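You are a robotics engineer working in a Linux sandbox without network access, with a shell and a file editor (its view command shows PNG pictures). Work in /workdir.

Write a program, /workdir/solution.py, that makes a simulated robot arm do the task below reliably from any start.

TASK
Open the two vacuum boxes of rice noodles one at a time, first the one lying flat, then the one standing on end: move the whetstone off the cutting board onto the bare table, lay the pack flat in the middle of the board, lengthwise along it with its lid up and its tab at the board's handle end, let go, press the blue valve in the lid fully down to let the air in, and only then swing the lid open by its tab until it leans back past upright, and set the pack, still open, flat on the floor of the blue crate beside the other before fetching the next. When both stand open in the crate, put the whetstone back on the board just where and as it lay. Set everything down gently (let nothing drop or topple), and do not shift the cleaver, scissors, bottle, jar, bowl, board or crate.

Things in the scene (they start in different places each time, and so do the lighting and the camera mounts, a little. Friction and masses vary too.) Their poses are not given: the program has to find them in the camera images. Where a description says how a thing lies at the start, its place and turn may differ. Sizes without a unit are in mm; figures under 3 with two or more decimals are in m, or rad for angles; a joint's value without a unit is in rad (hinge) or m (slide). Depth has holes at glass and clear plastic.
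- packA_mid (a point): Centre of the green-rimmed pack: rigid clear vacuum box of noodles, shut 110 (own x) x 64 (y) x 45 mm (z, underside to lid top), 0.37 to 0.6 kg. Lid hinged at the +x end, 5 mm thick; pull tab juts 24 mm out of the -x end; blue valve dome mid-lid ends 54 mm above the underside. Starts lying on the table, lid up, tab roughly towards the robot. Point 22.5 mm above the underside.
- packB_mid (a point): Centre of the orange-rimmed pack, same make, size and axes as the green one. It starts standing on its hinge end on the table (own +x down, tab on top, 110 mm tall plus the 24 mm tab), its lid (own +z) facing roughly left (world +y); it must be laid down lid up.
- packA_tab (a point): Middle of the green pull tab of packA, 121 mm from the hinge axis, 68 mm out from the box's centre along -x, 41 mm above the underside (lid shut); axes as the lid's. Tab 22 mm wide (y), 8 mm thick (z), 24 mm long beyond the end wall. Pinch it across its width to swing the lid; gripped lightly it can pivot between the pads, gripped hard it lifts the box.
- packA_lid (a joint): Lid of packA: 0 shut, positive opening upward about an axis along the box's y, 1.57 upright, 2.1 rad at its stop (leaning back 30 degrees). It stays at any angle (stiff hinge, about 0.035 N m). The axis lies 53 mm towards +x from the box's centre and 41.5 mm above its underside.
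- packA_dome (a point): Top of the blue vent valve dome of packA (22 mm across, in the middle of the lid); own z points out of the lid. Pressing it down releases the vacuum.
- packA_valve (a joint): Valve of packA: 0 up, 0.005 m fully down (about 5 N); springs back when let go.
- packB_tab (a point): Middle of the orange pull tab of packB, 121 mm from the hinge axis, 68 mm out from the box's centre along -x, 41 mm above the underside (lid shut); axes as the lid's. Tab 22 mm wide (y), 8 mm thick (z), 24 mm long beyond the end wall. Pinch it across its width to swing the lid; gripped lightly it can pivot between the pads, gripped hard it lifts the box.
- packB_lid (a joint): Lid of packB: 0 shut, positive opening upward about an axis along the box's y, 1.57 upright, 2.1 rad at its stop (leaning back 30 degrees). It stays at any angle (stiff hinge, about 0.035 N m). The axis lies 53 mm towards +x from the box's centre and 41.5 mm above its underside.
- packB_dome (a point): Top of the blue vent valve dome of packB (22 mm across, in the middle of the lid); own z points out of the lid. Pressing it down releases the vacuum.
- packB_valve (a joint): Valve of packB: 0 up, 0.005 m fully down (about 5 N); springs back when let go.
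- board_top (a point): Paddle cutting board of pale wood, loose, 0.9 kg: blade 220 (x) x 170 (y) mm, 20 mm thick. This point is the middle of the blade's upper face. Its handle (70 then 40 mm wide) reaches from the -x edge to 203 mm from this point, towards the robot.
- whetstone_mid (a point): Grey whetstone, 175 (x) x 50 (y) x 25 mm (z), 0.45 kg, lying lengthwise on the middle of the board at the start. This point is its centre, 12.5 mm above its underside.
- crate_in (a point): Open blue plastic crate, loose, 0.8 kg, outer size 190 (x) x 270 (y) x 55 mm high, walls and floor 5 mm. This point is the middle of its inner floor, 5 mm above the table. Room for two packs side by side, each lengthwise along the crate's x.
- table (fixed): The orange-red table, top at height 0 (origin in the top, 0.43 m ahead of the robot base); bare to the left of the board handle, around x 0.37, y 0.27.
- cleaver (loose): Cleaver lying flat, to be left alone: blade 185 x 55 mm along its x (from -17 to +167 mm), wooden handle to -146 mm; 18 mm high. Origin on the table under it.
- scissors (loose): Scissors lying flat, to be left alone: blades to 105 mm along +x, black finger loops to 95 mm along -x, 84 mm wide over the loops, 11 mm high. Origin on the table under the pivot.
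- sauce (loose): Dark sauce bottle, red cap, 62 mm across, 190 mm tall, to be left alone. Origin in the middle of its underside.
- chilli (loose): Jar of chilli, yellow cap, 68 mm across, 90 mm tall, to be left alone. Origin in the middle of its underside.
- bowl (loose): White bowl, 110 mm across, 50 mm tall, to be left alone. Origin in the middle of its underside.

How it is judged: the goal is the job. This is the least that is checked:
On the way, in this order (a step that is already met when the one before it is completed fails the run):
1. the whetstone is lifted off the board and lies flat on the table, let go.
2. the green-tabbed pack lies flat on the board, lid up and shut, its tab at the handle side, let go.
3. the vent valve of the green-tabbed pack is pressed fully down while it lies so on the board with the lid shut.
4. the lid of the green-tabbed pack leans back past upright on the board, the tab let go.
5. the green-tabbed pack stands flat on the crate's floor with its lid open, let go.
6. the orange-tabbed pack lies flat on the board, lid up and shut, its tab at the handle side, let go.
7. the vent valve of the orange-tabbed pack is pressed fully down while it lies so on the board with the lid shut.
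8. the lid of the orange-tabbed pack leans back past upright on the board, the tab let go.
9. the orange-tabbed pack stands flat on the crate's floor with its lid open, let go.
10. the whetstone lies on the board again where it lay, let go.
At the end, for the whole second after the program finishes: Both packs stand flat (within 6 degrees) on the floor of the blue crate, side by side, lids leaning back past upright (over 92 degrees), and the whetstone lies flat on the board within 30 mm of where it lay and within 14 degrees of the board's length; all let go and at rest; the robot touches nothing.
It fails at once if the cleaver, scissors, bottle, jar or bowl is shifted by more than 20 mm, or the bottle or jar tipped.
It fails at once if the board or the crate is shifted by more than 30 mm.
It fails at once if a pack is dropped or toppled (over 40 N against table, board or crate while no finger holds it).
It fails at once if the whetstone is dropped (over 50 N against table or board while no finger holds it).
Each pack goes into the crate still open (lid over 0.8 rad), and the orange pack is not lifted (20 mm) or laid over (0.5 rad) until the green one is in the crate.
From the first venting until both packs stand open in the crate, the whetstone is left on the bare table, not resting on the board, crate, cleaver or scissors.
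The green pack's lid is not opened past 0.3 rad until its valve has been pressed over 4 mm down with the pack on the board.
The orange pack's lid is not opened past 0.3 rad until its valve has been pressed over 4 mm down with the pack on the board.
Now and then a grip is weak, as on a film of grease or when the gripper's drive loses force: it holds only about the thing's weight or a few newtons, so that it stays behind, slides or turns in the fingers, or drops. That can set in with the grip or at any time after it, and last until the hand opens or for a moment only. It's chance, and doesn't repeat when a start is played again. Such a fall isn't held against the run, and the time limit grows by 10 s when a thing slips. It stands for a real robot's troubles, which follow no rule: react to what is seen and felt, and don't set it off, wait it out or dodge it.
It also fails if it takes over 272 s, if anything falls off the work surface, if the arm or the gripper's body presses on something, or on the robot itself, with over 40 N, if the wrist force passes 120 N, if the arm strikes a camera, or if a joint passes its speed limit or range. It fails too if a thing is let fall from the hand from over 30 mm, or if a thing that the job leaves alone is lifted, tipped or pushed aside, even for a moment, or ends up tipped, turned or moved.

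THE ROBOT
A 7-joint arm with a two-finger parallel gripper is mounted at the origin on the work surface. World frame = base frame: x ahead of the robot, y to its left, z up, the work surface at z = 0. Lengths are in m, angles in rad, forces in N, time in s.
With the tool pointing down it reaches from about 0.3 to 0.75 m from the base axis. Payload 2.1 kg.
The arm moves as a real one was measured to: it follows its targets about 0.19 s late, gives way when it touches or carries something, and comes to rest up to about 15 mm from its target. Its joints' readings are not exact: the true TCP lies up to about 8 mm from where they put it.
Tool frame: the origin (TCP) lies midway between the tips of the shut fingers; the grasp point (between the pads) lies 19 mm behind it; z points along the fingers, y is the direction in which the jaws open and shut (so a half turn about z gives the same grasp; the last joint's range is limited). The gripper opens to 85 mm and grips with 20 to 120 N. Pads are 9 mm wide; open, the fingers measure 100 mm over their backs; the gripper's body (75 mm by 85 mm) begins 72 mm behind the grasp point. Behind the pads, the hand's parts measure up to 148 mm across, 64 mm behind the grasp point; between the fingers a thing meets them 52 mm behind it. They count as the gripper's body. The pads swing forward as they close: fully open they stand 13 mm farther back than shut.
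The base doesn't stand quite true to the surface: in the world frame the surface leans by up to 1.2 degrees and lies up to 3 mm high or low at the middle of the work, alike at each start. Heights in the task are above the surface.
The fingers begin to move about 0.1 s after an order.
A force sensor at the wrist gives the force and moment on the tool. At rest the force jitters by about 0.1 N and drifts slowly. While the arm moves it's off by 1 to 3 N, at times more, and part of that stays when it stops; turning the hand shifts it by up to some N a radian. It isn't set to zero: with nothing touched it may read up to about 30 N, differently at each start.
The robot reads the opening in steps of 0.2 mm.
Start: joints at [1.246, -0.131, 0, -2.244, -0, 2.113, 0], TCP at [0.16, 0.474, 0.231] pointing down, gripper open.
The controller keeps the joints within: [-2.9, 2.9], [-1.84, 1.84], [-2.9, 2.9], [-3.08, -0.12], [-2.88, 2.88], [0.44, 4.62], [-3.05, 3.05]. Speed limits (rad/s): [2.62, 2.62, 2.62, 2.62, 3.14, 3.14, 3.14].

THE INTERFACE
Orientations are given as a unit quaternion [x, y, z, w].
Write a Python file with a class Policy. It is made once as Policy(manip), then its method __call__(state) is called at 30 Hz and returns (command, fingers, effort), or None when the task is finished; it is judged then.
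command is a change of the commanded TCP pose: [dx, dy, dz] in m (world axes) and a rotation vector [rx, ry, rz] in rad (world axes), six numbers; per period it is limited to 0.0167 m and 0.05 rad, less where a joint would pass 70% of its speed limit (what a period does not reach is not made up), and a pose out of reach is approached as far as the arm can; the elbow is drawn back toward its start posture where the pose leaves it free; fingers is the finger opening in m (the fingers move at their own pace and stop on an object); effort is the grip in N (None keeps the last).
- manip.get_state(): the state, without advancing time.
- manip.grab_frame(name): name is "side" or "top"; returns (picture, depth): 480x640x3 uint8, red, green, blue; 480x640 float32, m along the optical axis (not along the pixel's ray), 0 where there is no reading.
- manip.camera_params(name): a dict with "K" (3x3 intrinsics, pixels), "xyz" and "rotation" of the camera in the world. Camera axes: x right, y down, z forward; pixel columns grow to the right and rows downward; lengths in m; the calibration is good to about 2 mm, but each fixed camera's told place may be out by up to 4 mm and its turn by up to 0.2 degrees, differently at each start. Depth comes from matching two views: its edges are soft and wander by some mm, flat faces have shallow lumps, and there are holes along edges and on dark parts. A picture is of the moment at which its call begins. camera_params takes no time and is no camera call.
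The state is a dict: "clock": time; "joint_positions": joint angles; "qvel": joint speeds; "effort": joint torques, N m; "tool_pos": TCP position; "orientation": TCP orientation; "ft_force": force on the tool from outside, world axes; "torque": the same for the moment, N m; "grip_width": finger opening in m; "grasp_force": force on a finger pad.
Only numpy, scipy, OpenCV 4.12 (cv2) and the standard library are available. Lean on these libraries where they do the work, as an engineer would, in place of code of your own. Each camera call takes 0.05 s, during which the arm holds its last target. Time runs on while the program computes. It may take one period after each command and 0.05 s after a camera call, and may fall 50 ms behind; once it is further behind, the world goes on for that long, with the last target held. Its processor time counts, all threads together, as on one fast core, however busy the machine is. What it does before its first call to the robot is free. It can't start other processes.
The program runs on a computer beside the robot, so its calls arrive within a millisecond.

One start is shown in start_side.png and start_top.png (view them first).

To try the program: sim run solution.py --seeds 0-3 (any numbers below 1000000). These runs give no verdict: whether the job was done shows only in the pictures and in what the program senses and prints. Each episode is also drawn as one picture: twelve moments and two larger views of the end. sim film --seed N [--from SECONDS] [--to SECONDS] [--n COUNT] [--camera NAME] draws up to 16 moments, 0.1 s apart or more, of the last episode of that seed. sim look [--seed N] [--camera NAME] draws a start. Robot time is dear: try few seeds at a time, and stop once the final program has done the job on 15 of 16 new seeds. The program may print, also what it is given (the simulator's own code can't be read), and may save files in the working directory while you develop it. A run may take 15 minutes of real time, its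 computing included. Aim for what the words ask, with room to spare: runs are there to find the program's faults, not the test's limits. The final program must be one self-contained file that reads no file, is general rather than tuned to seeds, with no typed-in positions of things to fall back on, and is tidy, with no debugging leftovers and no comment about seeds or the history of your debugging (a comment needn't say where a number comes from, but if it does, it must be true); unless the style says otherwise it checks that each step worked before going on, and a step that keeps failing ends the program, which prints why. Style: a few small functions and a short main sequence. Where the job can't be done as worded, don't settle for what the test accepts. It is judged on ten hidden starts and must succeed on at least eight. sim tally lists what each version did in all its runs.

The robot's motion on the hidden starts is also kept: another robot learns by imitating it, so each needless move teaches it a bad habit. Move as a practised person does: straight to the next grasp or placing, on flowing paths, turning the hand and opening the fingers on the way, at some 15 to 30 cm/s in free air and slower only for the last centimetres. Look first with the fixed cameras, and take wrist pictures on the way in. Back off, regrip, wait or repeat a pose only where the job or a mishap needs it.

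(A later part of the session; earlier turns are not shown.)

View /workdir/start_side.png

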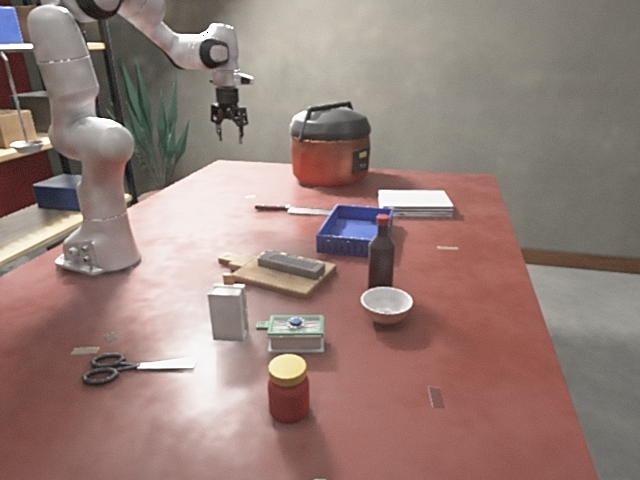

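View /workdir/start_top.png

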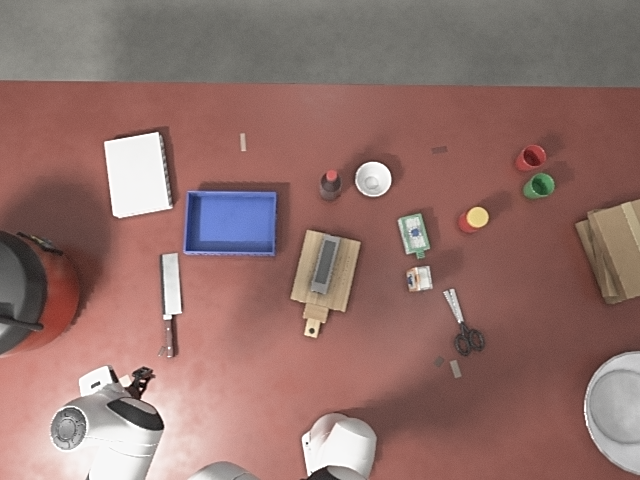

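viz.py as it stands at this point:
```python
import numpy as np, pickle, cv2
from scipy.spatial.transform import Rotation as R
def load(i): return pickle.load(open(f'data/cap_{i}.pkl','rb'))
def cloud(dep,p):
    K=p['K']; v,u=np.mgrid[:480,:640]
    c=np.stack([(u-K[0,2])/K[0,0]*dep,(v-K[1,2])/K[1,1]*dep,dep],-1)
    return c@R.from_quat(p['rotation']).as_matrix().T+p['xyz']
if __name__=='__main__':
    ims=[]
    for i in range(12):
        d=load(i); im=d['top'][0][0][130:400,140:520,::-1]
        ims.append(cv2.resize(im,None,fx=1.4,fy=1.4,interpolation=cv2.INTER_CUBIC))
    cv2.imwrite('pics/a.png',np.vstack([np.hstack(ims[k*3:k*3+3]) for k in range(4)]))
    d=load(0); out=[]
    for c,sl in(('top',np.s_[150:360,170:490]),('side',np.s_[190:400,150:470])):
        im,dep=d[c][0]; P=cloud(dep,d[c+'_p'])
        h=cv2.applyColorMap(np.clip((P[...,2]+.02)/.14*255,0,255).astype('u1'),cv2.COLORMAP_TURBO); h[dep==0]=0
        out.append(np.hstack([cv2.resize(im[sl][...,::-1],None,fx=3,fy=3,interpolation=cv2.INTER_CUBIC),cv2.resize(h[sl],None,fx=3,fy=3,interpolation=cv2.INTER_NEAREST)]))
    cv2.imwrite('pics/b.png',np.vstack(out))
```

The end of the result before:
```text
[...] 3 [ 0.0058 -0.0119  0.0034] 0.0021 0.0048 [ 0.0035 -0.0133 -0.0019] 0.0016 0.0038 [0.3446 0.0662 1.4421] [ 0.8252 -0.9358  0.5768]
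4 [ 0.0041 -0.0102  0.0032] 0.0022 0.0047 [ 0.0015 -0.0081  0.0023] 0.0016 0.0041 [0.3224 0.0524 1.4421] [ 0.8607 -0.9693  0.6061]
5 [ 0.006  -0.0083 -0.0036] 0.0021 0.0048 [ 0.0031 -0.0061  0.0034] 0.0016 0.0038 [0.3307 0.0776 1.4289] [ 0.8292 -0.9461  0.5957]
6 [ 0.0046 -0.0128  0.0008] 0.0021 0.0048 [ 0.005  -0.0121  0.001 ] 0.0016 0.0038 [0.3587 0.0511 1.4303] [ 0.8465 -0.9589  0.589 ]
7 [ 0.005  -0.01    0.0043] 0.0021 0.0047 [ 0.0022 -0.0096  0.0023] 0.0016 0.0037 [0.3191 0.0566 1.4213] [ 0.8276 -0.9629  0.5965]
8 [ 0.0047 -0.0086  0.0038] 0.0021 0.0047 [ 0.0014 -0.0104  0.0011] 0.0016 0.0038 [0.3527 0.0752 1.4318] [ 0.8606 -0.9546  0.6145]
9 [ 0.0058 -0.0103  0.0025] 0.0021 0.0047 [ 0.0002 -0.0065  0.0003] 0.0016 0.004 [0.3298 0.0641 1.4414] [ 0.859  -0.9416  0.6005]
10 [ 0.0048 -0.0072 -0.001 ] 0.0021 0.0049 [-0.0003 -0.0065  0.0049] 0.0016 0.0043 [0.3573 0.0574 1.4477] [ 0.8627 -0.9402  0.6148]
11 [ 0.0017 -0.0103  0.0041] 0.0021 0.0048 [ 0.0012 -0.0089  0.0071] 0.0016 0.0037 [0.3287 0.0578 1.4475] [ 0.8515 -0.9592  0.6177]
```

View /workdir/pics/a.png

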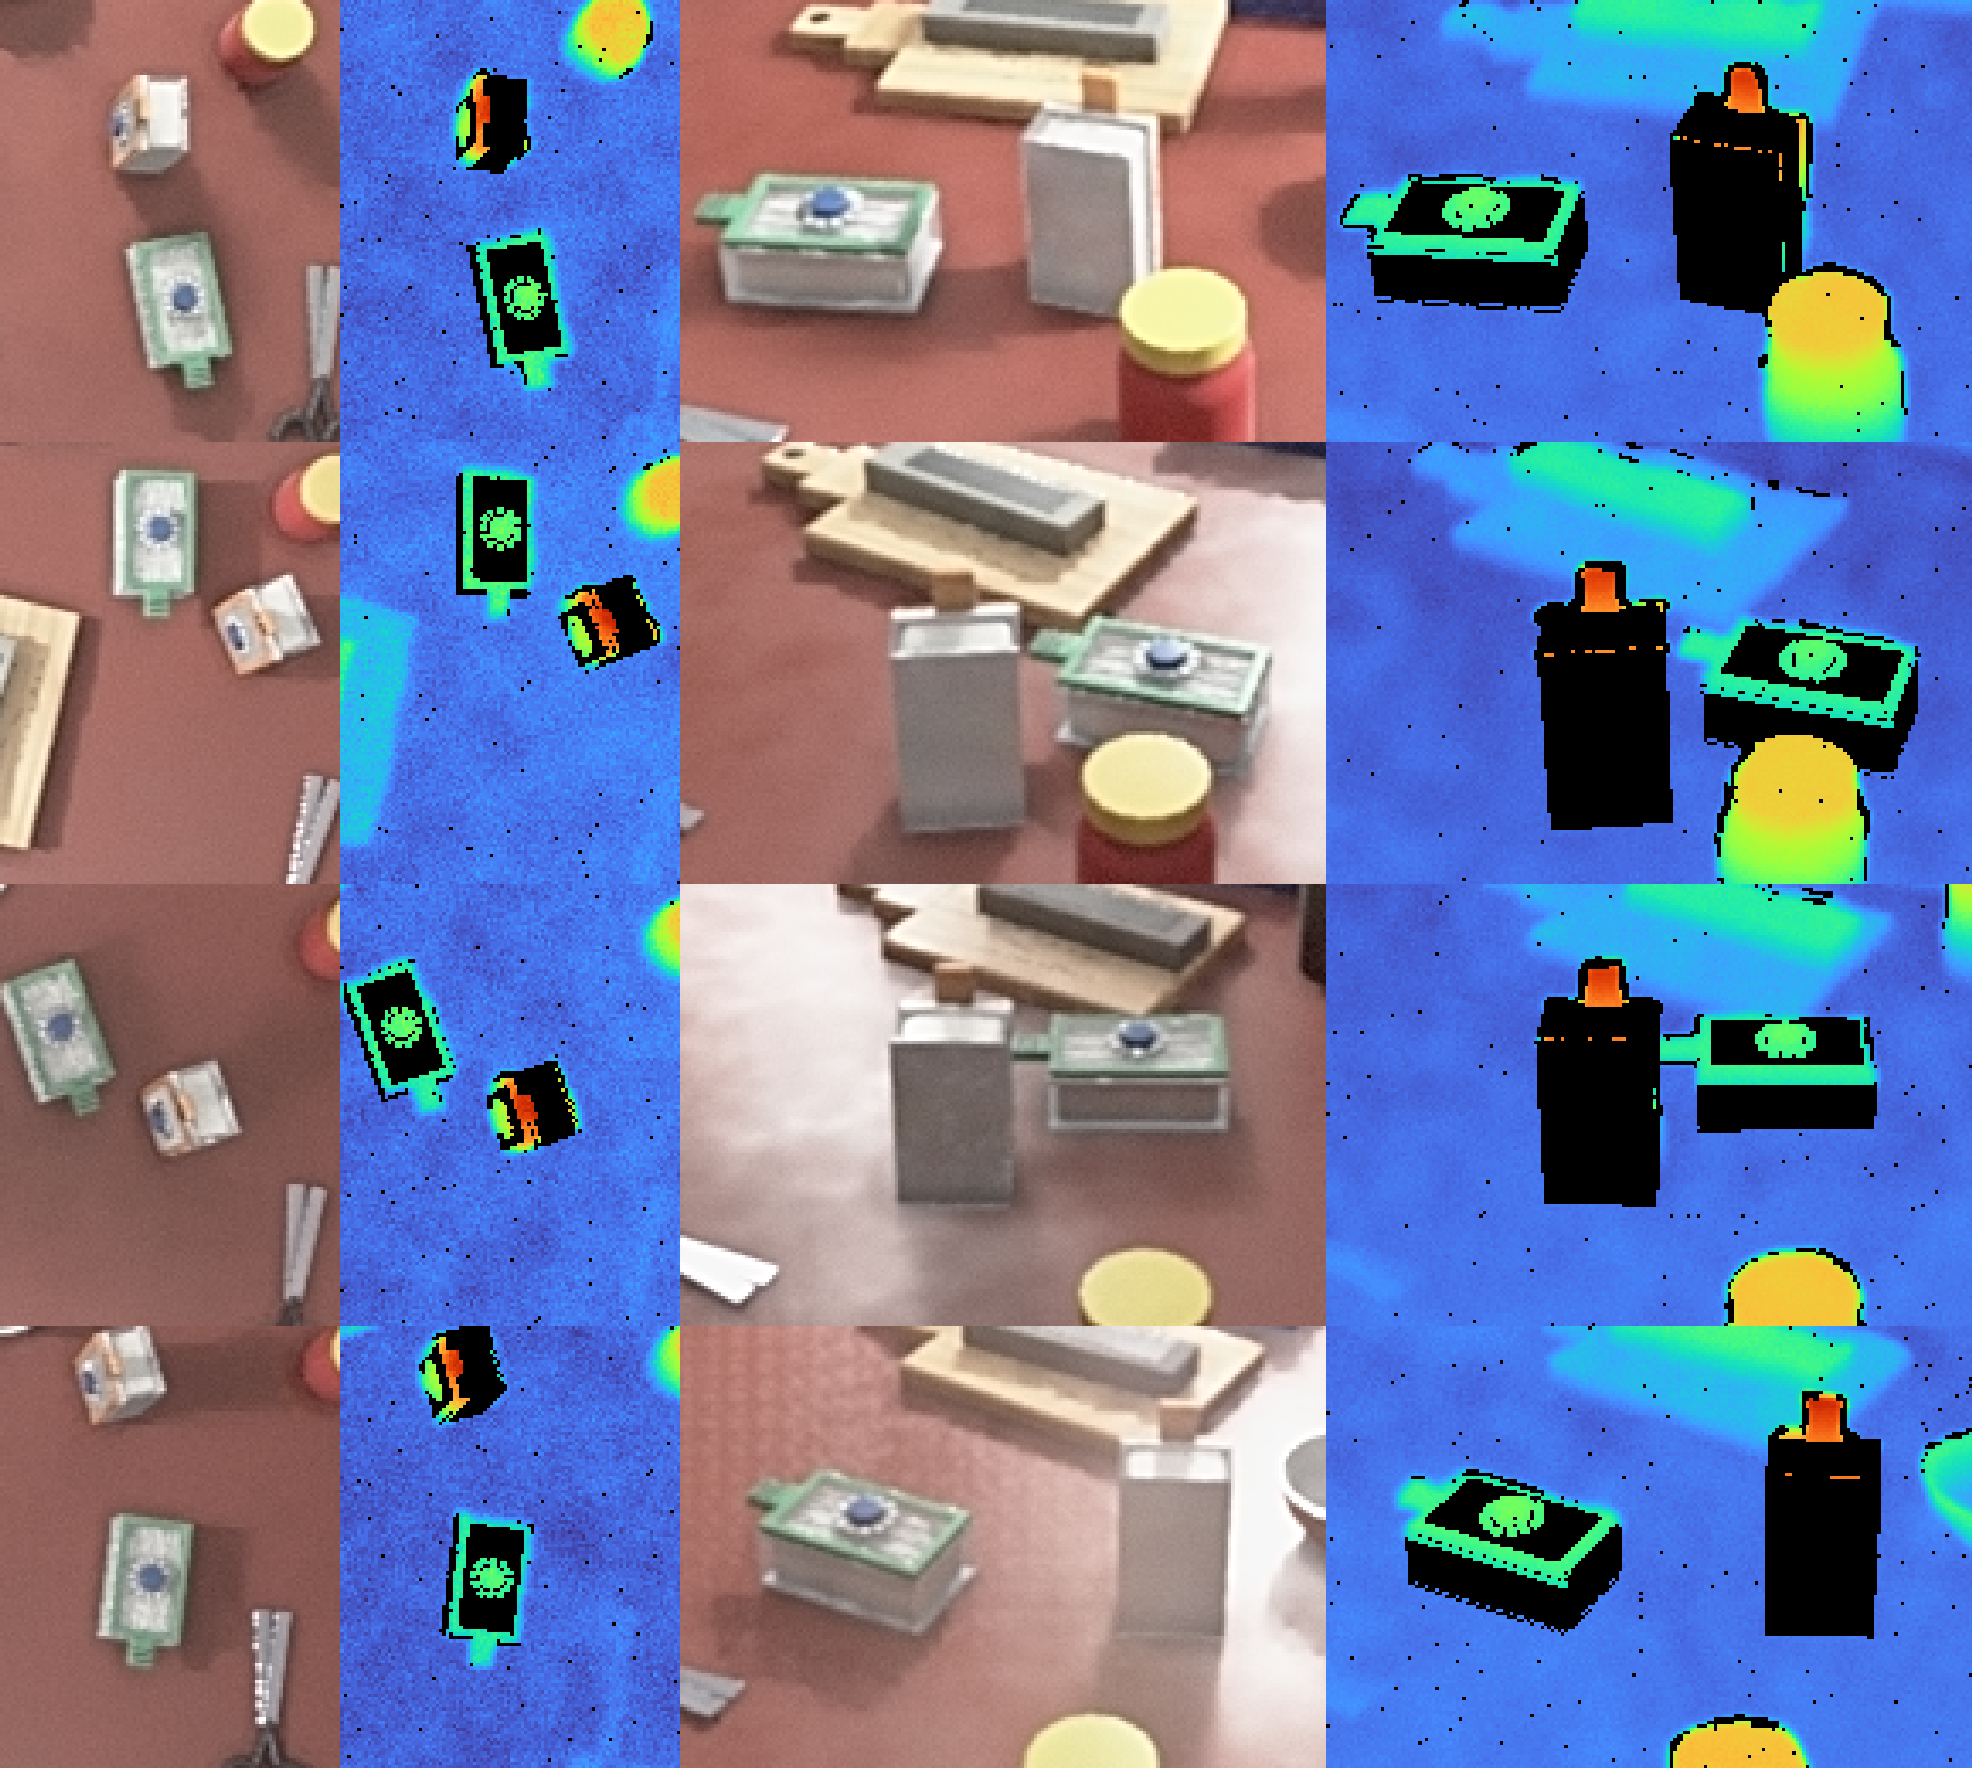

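```bash
cd /workdir; cat > sysid.py <<'E'
import numpy as np, pickle, glob
from scipy.spatial.transform import Rotation as R
def down(yaw,tilt=0): return R.from_euler('z',yaw)*R.from_euler('y',-tilt)*R.from_euler('x',np.pi)
class Policy:
    def __init__(s,m): s.m=m; s.g=None; s.log=[]; s.pics=[]; s.w=.085
    def __call__(s,st):
        s.st=st
        if s.g is None: s.p=st['tool_pos'].copy(); s.r=R.from_quat(st['orientation']); s.g=s.main()
        try: p,r=next(s.g)
        except StopIteration:
            pickle.dump((s.log,s.pics),open('/workdir/data/sysid_%d.pkl'%len(glob.glob('/workdir/data/sysid*')),'wb')); return None
        c=np.r_[p-s.p,(r*s.r.inv()).as_rotvec()]; s.p,s.r=p,r
        s.log.append(dict(st,cp=p,cq=r.as_quat(),w=s.w))
        return c,s.w,40
    def go(s,p,r,T,wait=.8,pic=True):
        p0,r0=s.p,s.r; v=(r*r0.inv()).as_rotvec(); n=int(T*30)
        for i in range(1,n+1):
            u=i/n; u=u*u*(3-2*u)
            yield p0+(np.array(p)-p0)*u,R.from_rotvec(v*u)*r0
        for i in range(int(wait*30)): yield s.p,s.r
        if pic:
            d={'state':s.st}
            for c in('side','top'): d[c]=[s.m.grab_frame(c)]; d[c+'_p']=s.m.camera_params(c)
            s.pics.append(d)
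    def main(s):
        yield from s.go(s.p,s.r,.1,0)
        yield from s.go([.48,0,.12],down(0),2.8)
        s.w=0
        yield from s.go([.48,0,.12],down(0),.5)
        yield from s.go([.48,0,.08],down(0),2)
        yield from s.go([.51,0,.08],down(0),2)
        yield from s.go([.51,0.03,.08],down(0),2)
        s.w=.085
        yield from s.go([.48,0,.16],down(-np.pi/2),2)
        s.w=.04
        yield from s.go([.48,0,.16],down(np.pi/2),3.5)
        s.w=.085
        yield from s.go([.48,0,.12],down(0,.8),2)
        yield from s.go([.45,-.22,.24],down(0,0),2)
        yield from s.go([.45,-.22,.24],R.from_euler('z',-np.pi/2)*R.from_euler('y',-.7)*R.from_euler('x',np.pi),2.5)
E
sim run sysid.py --seeds 1; ls pics
```

```text
seed 1: ran (31.92 s, 0.12 s of it while the program computed)
  peaks (forces smoothed over 0.04 s; joint_speed as a share of its limit): {'wrist_N': 1.02, 'joint_speed': 0.7}
seed 1 drawn, picture: /workdir/pics/film_13_1.png
1 run
a.png
b.png
film_13_1.png
look_1.png
look_2.png
look_3.png
```

```bash
cd /workdir; cat > plot.py <<'E'
import numpy as np, cv2
def plot(t,panels,fn,W=1700,H=190,marks=()):
    im=np.full((H*len(panels),W,3),255,'u1'); cols=[(0,0,220),(0,150,0),(220,0,0),(0,140,200),(160,0,160),(0,0,0),(150,150,0)]
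    X=lambda x:(70+(x-t[0])/(t[-1]-t[0])*(W-80))
    step=1 if t[-1]-t[0]<40 else 5
    for k,(name,y) in enumerate(panels):
        y=np.array(y,float).reshape(len(t),-1); lo,hi=np.nanmin(y),np.nanmax(y)+1e-9
        Y=lambda v:k*H+H-15-(v-lo)/(hi-lo)*(H-30)
        for s in np.arange(np.ceil(t[0]/step)*step,t[-1],step):
            cv2.line(im,(int(X(s)),k*H),(int(X(s)),k*H+H),(230,230,230)); cv2.putText(im,'%d'%s,(int(X(s)),k*H+H-2),0,.35,(0,0,0))
        for v in list(np.linspace(lo,hi,5))+([0] if lo<0<hi else []):
            cv2.line(im,(70,int(Y(v))),(W,int(Y(v))),(220,220,220) if v else (150,150,150)); cv2.putText(im,'%.4g'%v,(2,int(Y(v))),0,.4,(0,0,0))
        for j in range(y.shape[1]): cv2.polylines(im,[np.c_[X(np.array(t)),Y(y[:,j])].astype('i4')],False,cols[j%7],1,cv2.LINE_AA)
        cv2.putText(im,name,(80,k*H+14),0,.5,(0,0,0))
    cv2.imwrite(fn,im)
E
cat > t2.py <<'E'
from viz import *; from plot import plot
log,pics=pickle.load(open('data/sysid_0.pkl','rb'))
g=lambda k:np.array([l[k] for l in log]); t=g('clock')
cp=g('cp'); cd=np.array([np.interp(t-.19,t,cp[:,j]) for j in range(3)]).T
er=(R.from_quat(g('orientation'))*R.from_quat(g('cq')).inv()).as_rotvec()
plot(t,[('pos',g('tool_pos')),('err vs delayed mm',np.clip((g('tool_pos')-cd)*1e3,-30,30)),('rot err',np.clip(er,-.06,.06)),('F',g('ft_force')-g('ft_force')[0]),('T',g('torque')-g('torque')[0]),('q',g('joint_positions')),('w',np.c_[g('grip_width'),g('w'),g('grasp_force')/1000])],'pics/a.png')
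ims=[]
for d in pics:
    s=d['state']; p=d['side_p']; c=R.from_quat(p['rotation']).inv().apply(s['tool_pos']-p['xyz']); uv=(p['K']@c/c[2])[:2]
    im,dep=d['side'][0]; P=cloud(dep,p)
    h=cv2.applyColorMap(np.clip((dep-c[2]+.12)/.24*255,0,255).astype('u1'),cv2.COLORMAP_TURBO); h[dep==0]=0
    u,v=uv.astype(int); o=[]
    for x in(im[...,::-1],h):
        x=cv2.resize(np.pad(x,((100,100),(100,100),(0,0)))[v:v+120,u+40:u+150],None,fx=3,fy=3,interpolation=cv2.INTER_NEAREST)
        cv2.circle(x,(int((uv[0]-u+60.5)*3),int((uv[1]-v+100.5)*3)),3,(0,255,0),-1); o.append(x)
    ims.append(np.hstack(o))
ims.append(ims[-1]*0)
cv2.imwrite('pics/b.png',np.vstack([np.hstack(ims[k*3:k*3+3]) for k in range(4)]))
E
python3 t2.py
```

View /workdir/pics/a.png

View /workdir/pics/b.png

View /workdir/pics/film_13_1.png

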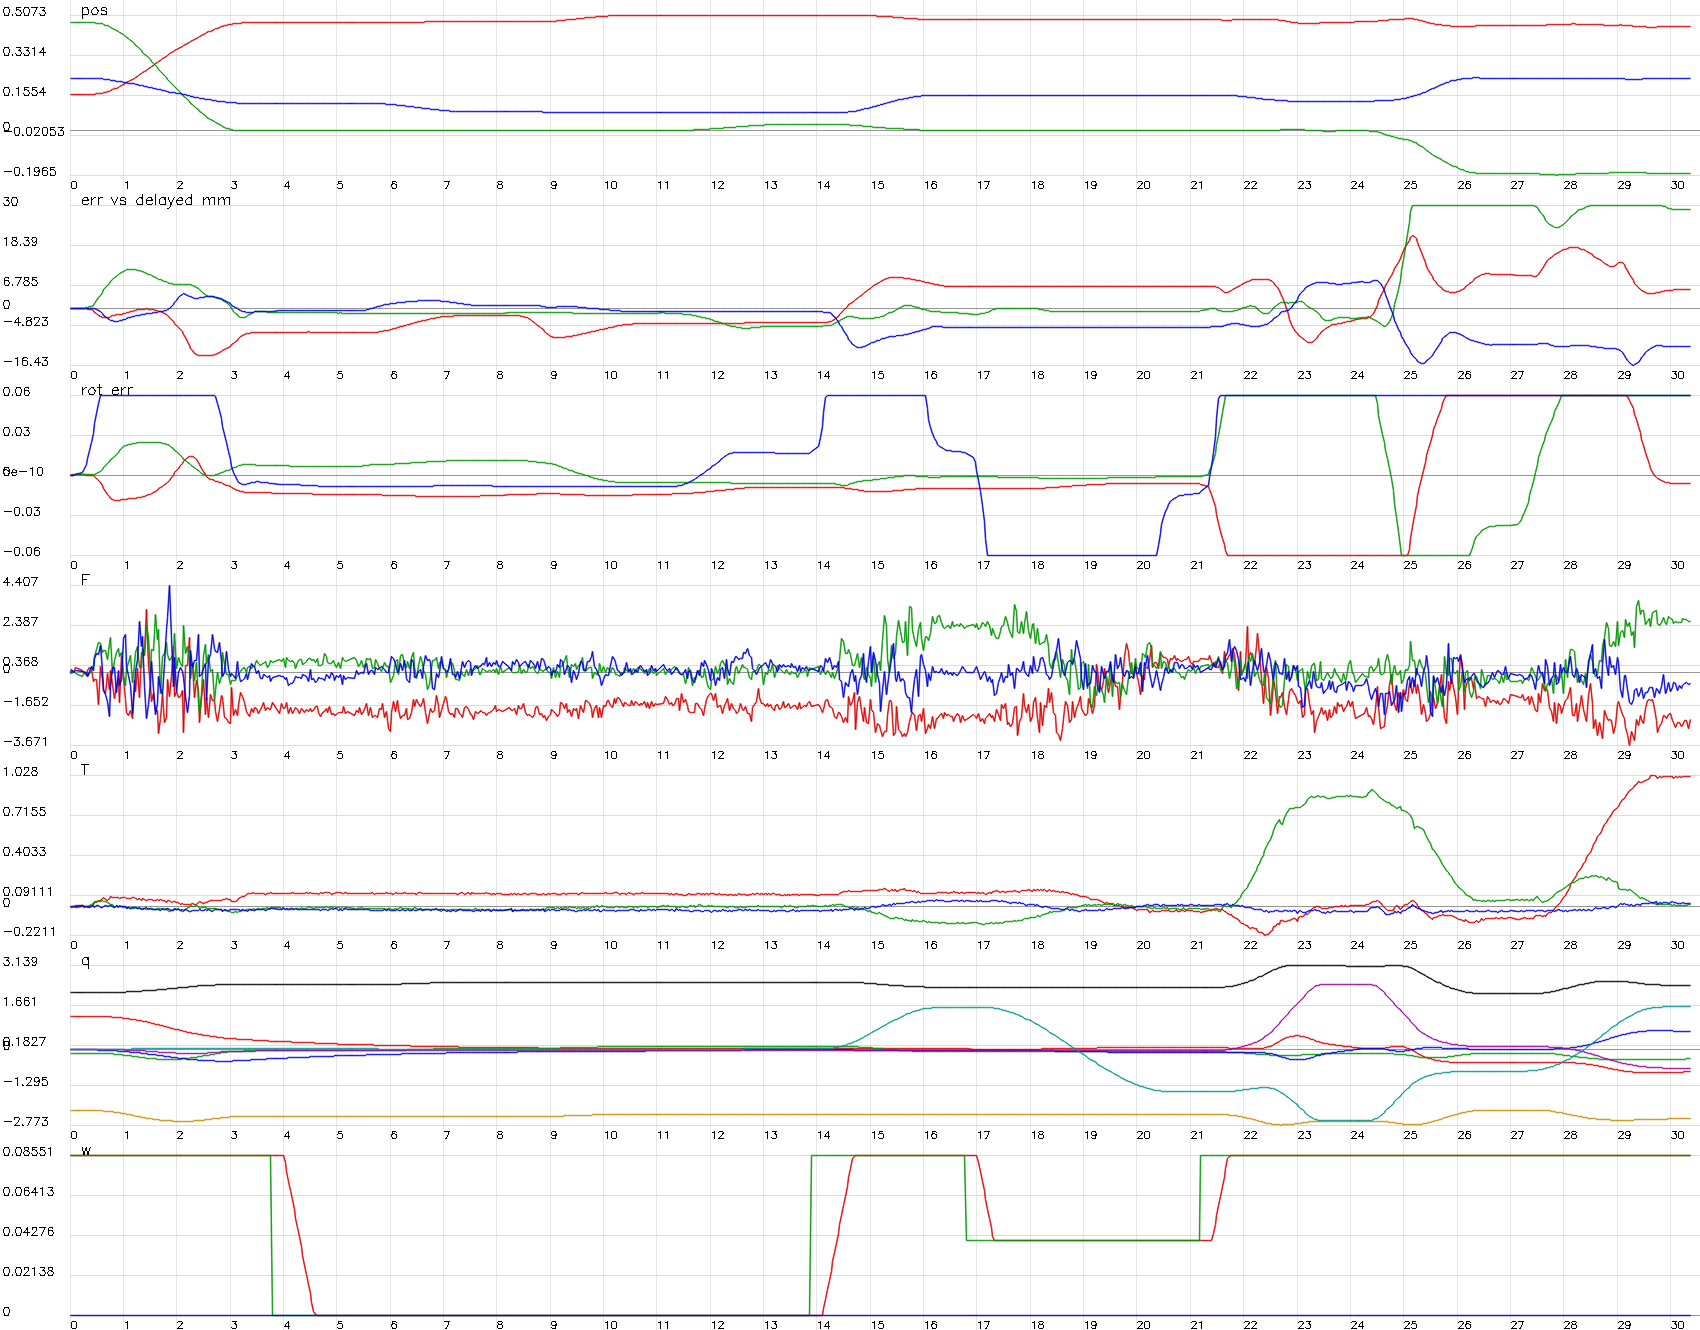

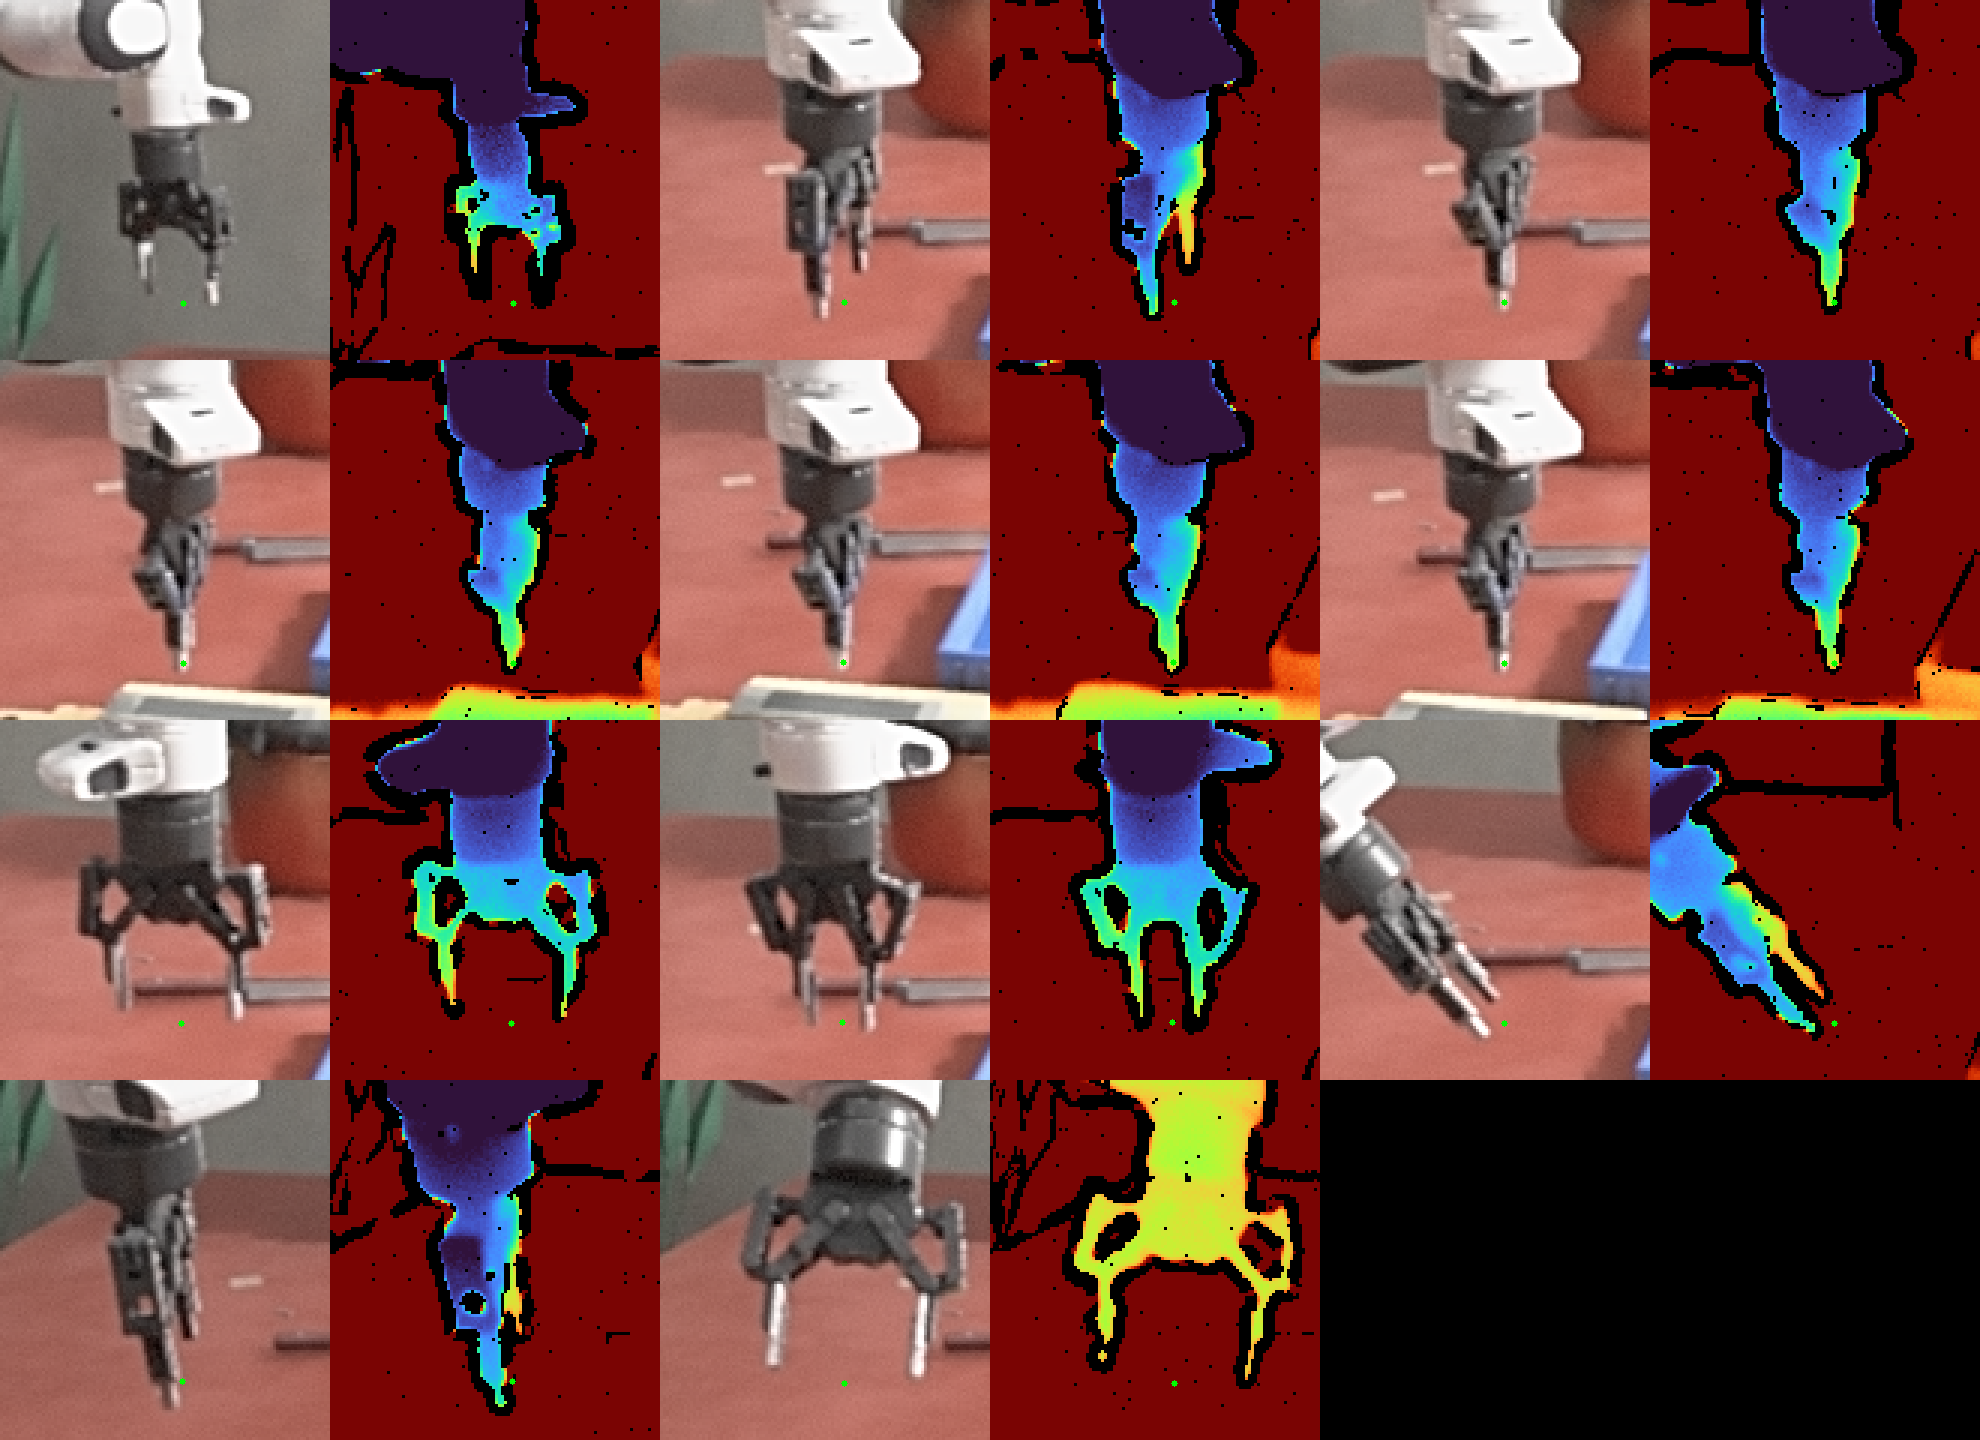

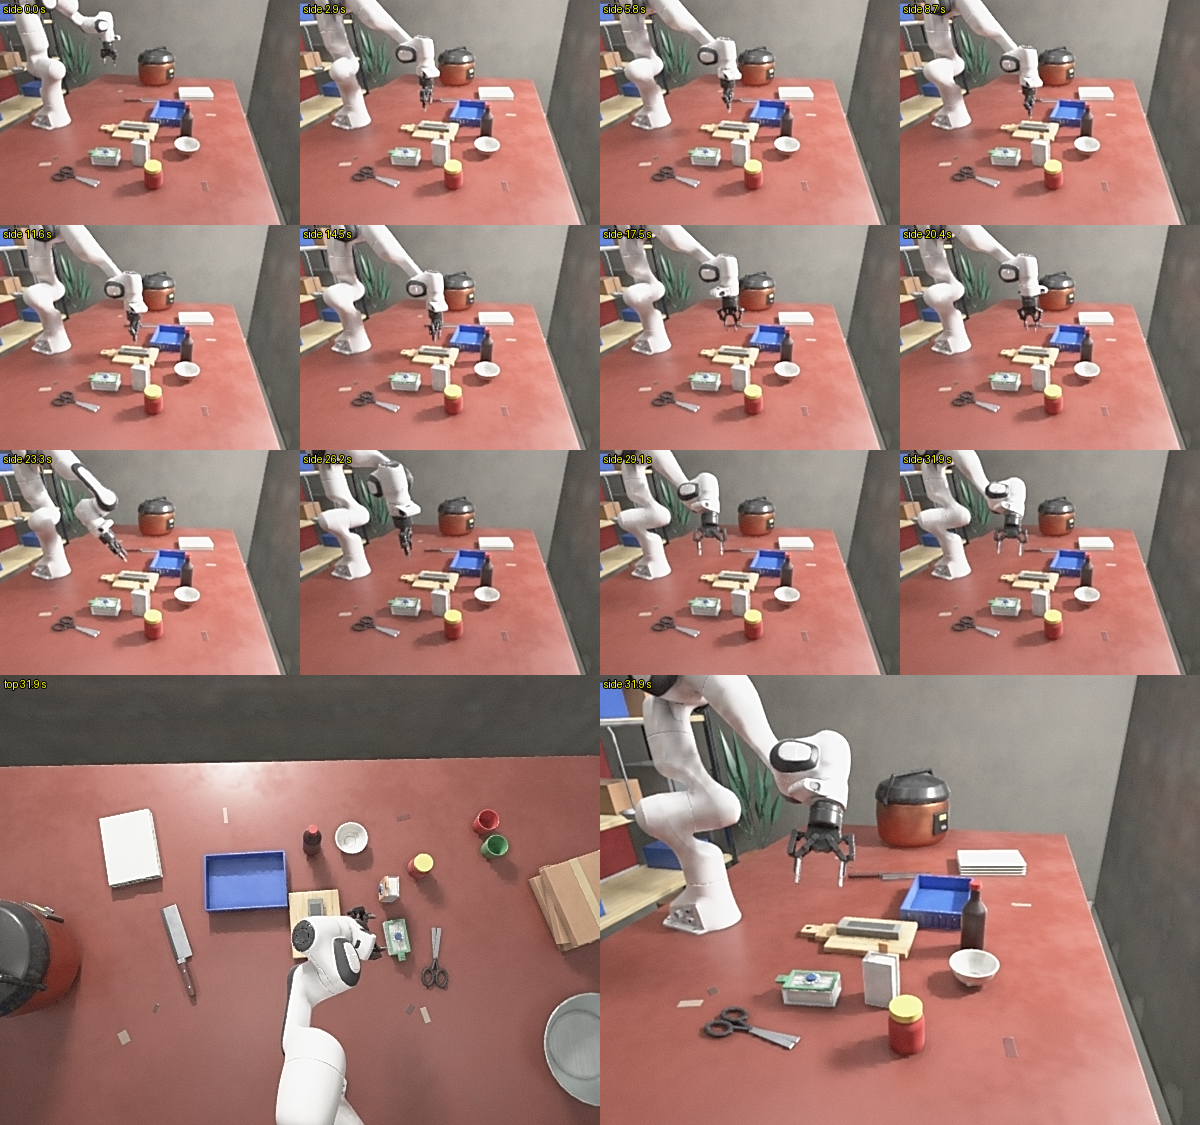

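```bash
cd /workdir; cat > kin.py <<'E'
import numpy as np
from scipy.spatial.transform import Rotation as R
A=[0,0,0,.0825,-.0825,0,.088]; D=[.333,0,.316,0,.384,0,0]; AL=np.array([0,-1,1,1,-1,1,1])*np.pi/2
Q0=np.array([1.246,-.131,0,-2.244,0,2.113,0]); TOOL=.107+.17
def frames(q):
    T=np.eye(4); o=[]
    for a,d,al,t in zip(A,D,AL,q):
        c,s,ca,sa=np.cos(t),np.sin(t),np.cos(al),np.sin(al)
        T=T@np.array([[c,-s,0,a],[s*ca,c*ca,-sa,-d*sa],[s*sa,c*sa,ca,d*ca],[0,0,0,1]]); o.append(T)
    return np.array(o)
def fk(q):
    F=frames(q); p=F[-1,:3,3]+F[-1,:3,2]*TOOL
    J=np.r_[np.cross(F[:,:3,2],p-F[:,:3,3]).T,F[:,:3,2].T]
    return p,F[-1,:3,:3],J
E
cat > t3.py <<'E'
from viz import *; import kin; from kin import *; from plot import plot
np.set_printoptions(precision=4,suppress=True,linewidth=160)
log,pics=pickle.load(open('data/sysid_0.pkl','rb'))
for l in log[::150]:
    F=frames(l['joint_positions'])[-1]; print(F[:3,:3].T@(l['tool_pos']-F[:3,3]),(R.from_matrix(F[:3,:3]).inv()*R.from_quat(l['orientation'])).as_rotvec())
kin.TOOL=(F[:3,:3].T@(l['tool_pos']-F[:3,3]))[2]
g=lambda k:np.array([l[k] for l in log]); t=g('clock'); Q=g('joint_positions')
VM=np.array([2.62]*4+[3.14]*3)*.7/30
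def rep(k,its=3,lam=1e-4):
    q=Q[0].copy(); out=[]; pp,pr=log[0]['tool_pos'],R.from_quat(log[0]['orientation'])
    for l in log:
        r=R.from_quat(l['cq']); dp=l['cp']-pp; dr=r*pr.inv(); pp,pr=l['cp'],r
        p,M,J=fk(q); tp,tr=p+dp,dr*R.from_matrix(M); n=q.copy()
        for it in range(its):
            p,M,J=fk(n); e=np.r_[tp-p,(tr*R.from_matrix(M).inv()).as_rotvec()]
            Ji=J.T@np.linalg.inv(J@J.T+lam*np.eye(6)); n+=Ji@e+(k*(np.eye(7)-Ji@J)@(Q0-n) if it==0 else 0)
        q=q+(n-q)/max(1,np.max(abs(n-q)/VM)); out.append(q)
    return np.array(out)
best=None
for k in(0,.005,.01,.015,.02,.03,.05,.1):
    C=rep(k); Cd=np.array([np.interp(t-.19,t,C[:,j]) for j in range(7)]).T; e=(Q-Cd); print(k,e[:600].std(0),e.std(0))
    if best is None or e[:600].std()<best[0]: best=(e[:600].std(),e,C)
np.save('data/C.npy',best[2])
plot(t,[('q%d err, qvel/20'%(j+1),np.c_[np.clip(best[1][:,j],-.05,.05),np.clip(g('qvel')[:,j]/20,-.05,.05)]) for j in range(7)],'pics/a.png')
print(np.unique(np.diff(t).round(3),return_counts=True))
# hand cloud in tool frame
im=np.full((1000,1800,3),255,'u1')
for k,d in enumerate(pics[1:]):
    s=d['state']; P=cloud(d['side'][0][1],d['side_p']).reshape(-1,3); L=R.from_quat(s['orientation']).inv().apply(P-s['tool_pos'])
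    L=L[(abs(L[:,:2]).max(1)<.1)&(L[:,2]<.01)&(L[:,2]>-.33)]
    if k in(1,5,6):
        x0=300+600*[1,5,6].index(k)
        for p in L: cv2.circle(im,(int(x0-200+np.hypot(p[0],p[1])*3000),int(980+p[2]*3000)),1,(0,0,0),-1)
        for z in range(0,330,20): cv2.putText(im,str(z),(x0-260,980-z*3),0,.5,(0,0,255))
        for r in range(0,101,10): cv2.line(im,(x0-200+r*3,0),(x0-200+r*3,1000),(255,200,200))
cv2.imwrite('pics/b.png',im)
E
python3 t3.py
```

View /workdir/pics/a.png

View /workdir/pics/b.png

```text
[-0.     -0.      0.2984] [ 0. -0. -0.]
[-0.     -0.      0.2984] [ 0. -0.  0.]
[-0.     -0.      0.2984] [ 0. -0.  0.]
[-0.     -0.      0.2984] [ 0. -0.  0.]
[ 0.     -0.      0.2984] [0. 0. 0.]
[ 0.     -0.      0.2984] [0. 0. 0.]
0 [0.2186 0.041  0.2139 0.0203 0.1002 0.0169 0.0669] [0.4232 0.0831 0.467  0.1169 0.5547 0.1895 0.5645]
0.005 [0.2029 0.038  0.1982 0.0204 0.0944 0.0166 0.0639] [0.3492 0.0752 0.3872 0.1221 0.5188 0.2139 0.5533]
0.01 [0.1967 0.0369 0.1919 0.0204 0.092  0.0165 0.0627] [0.3113 0.0802 0.3322 0.1198 0.5185 0.216  0.5554]
0.015 [0.1936 0.0363 0.1888 0.0204 0.0907 0.0164 0.062 ] [0.3047 0.0784 0.3151 0.1156 0.5223 0.2108 0.5575]
0.02 [0.192  0.036  0.1872 0.0204 0.09   0.0164 0.0616] [0.3028 0.076  0.308  0.1118 0.5279 0.2047 0.5611]
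0.03 [0.1904 0.0356 0.1856 0.0204 0.0891 0.0164 0.0611] [0.228  0.0739 0.2299 0.1022 0.5939 0.1934 0.6318]
0.05 [0.1894 0.0354 0.1846 0.0204 0.0885 0.0164 0.0606] [0.2346 0.0739 0.2291 0.1034 0.5936 0.1972 0.6351]
0.1 [0.1888 0.0353 0.1839 0.0204 0.0881 0.0164 0.0601] [0.2458 0.0738 0.2352 0.1036 0.5962 0.1979 0.636 ]
(array([0.033, 0.133]), array([871,  10]))
```

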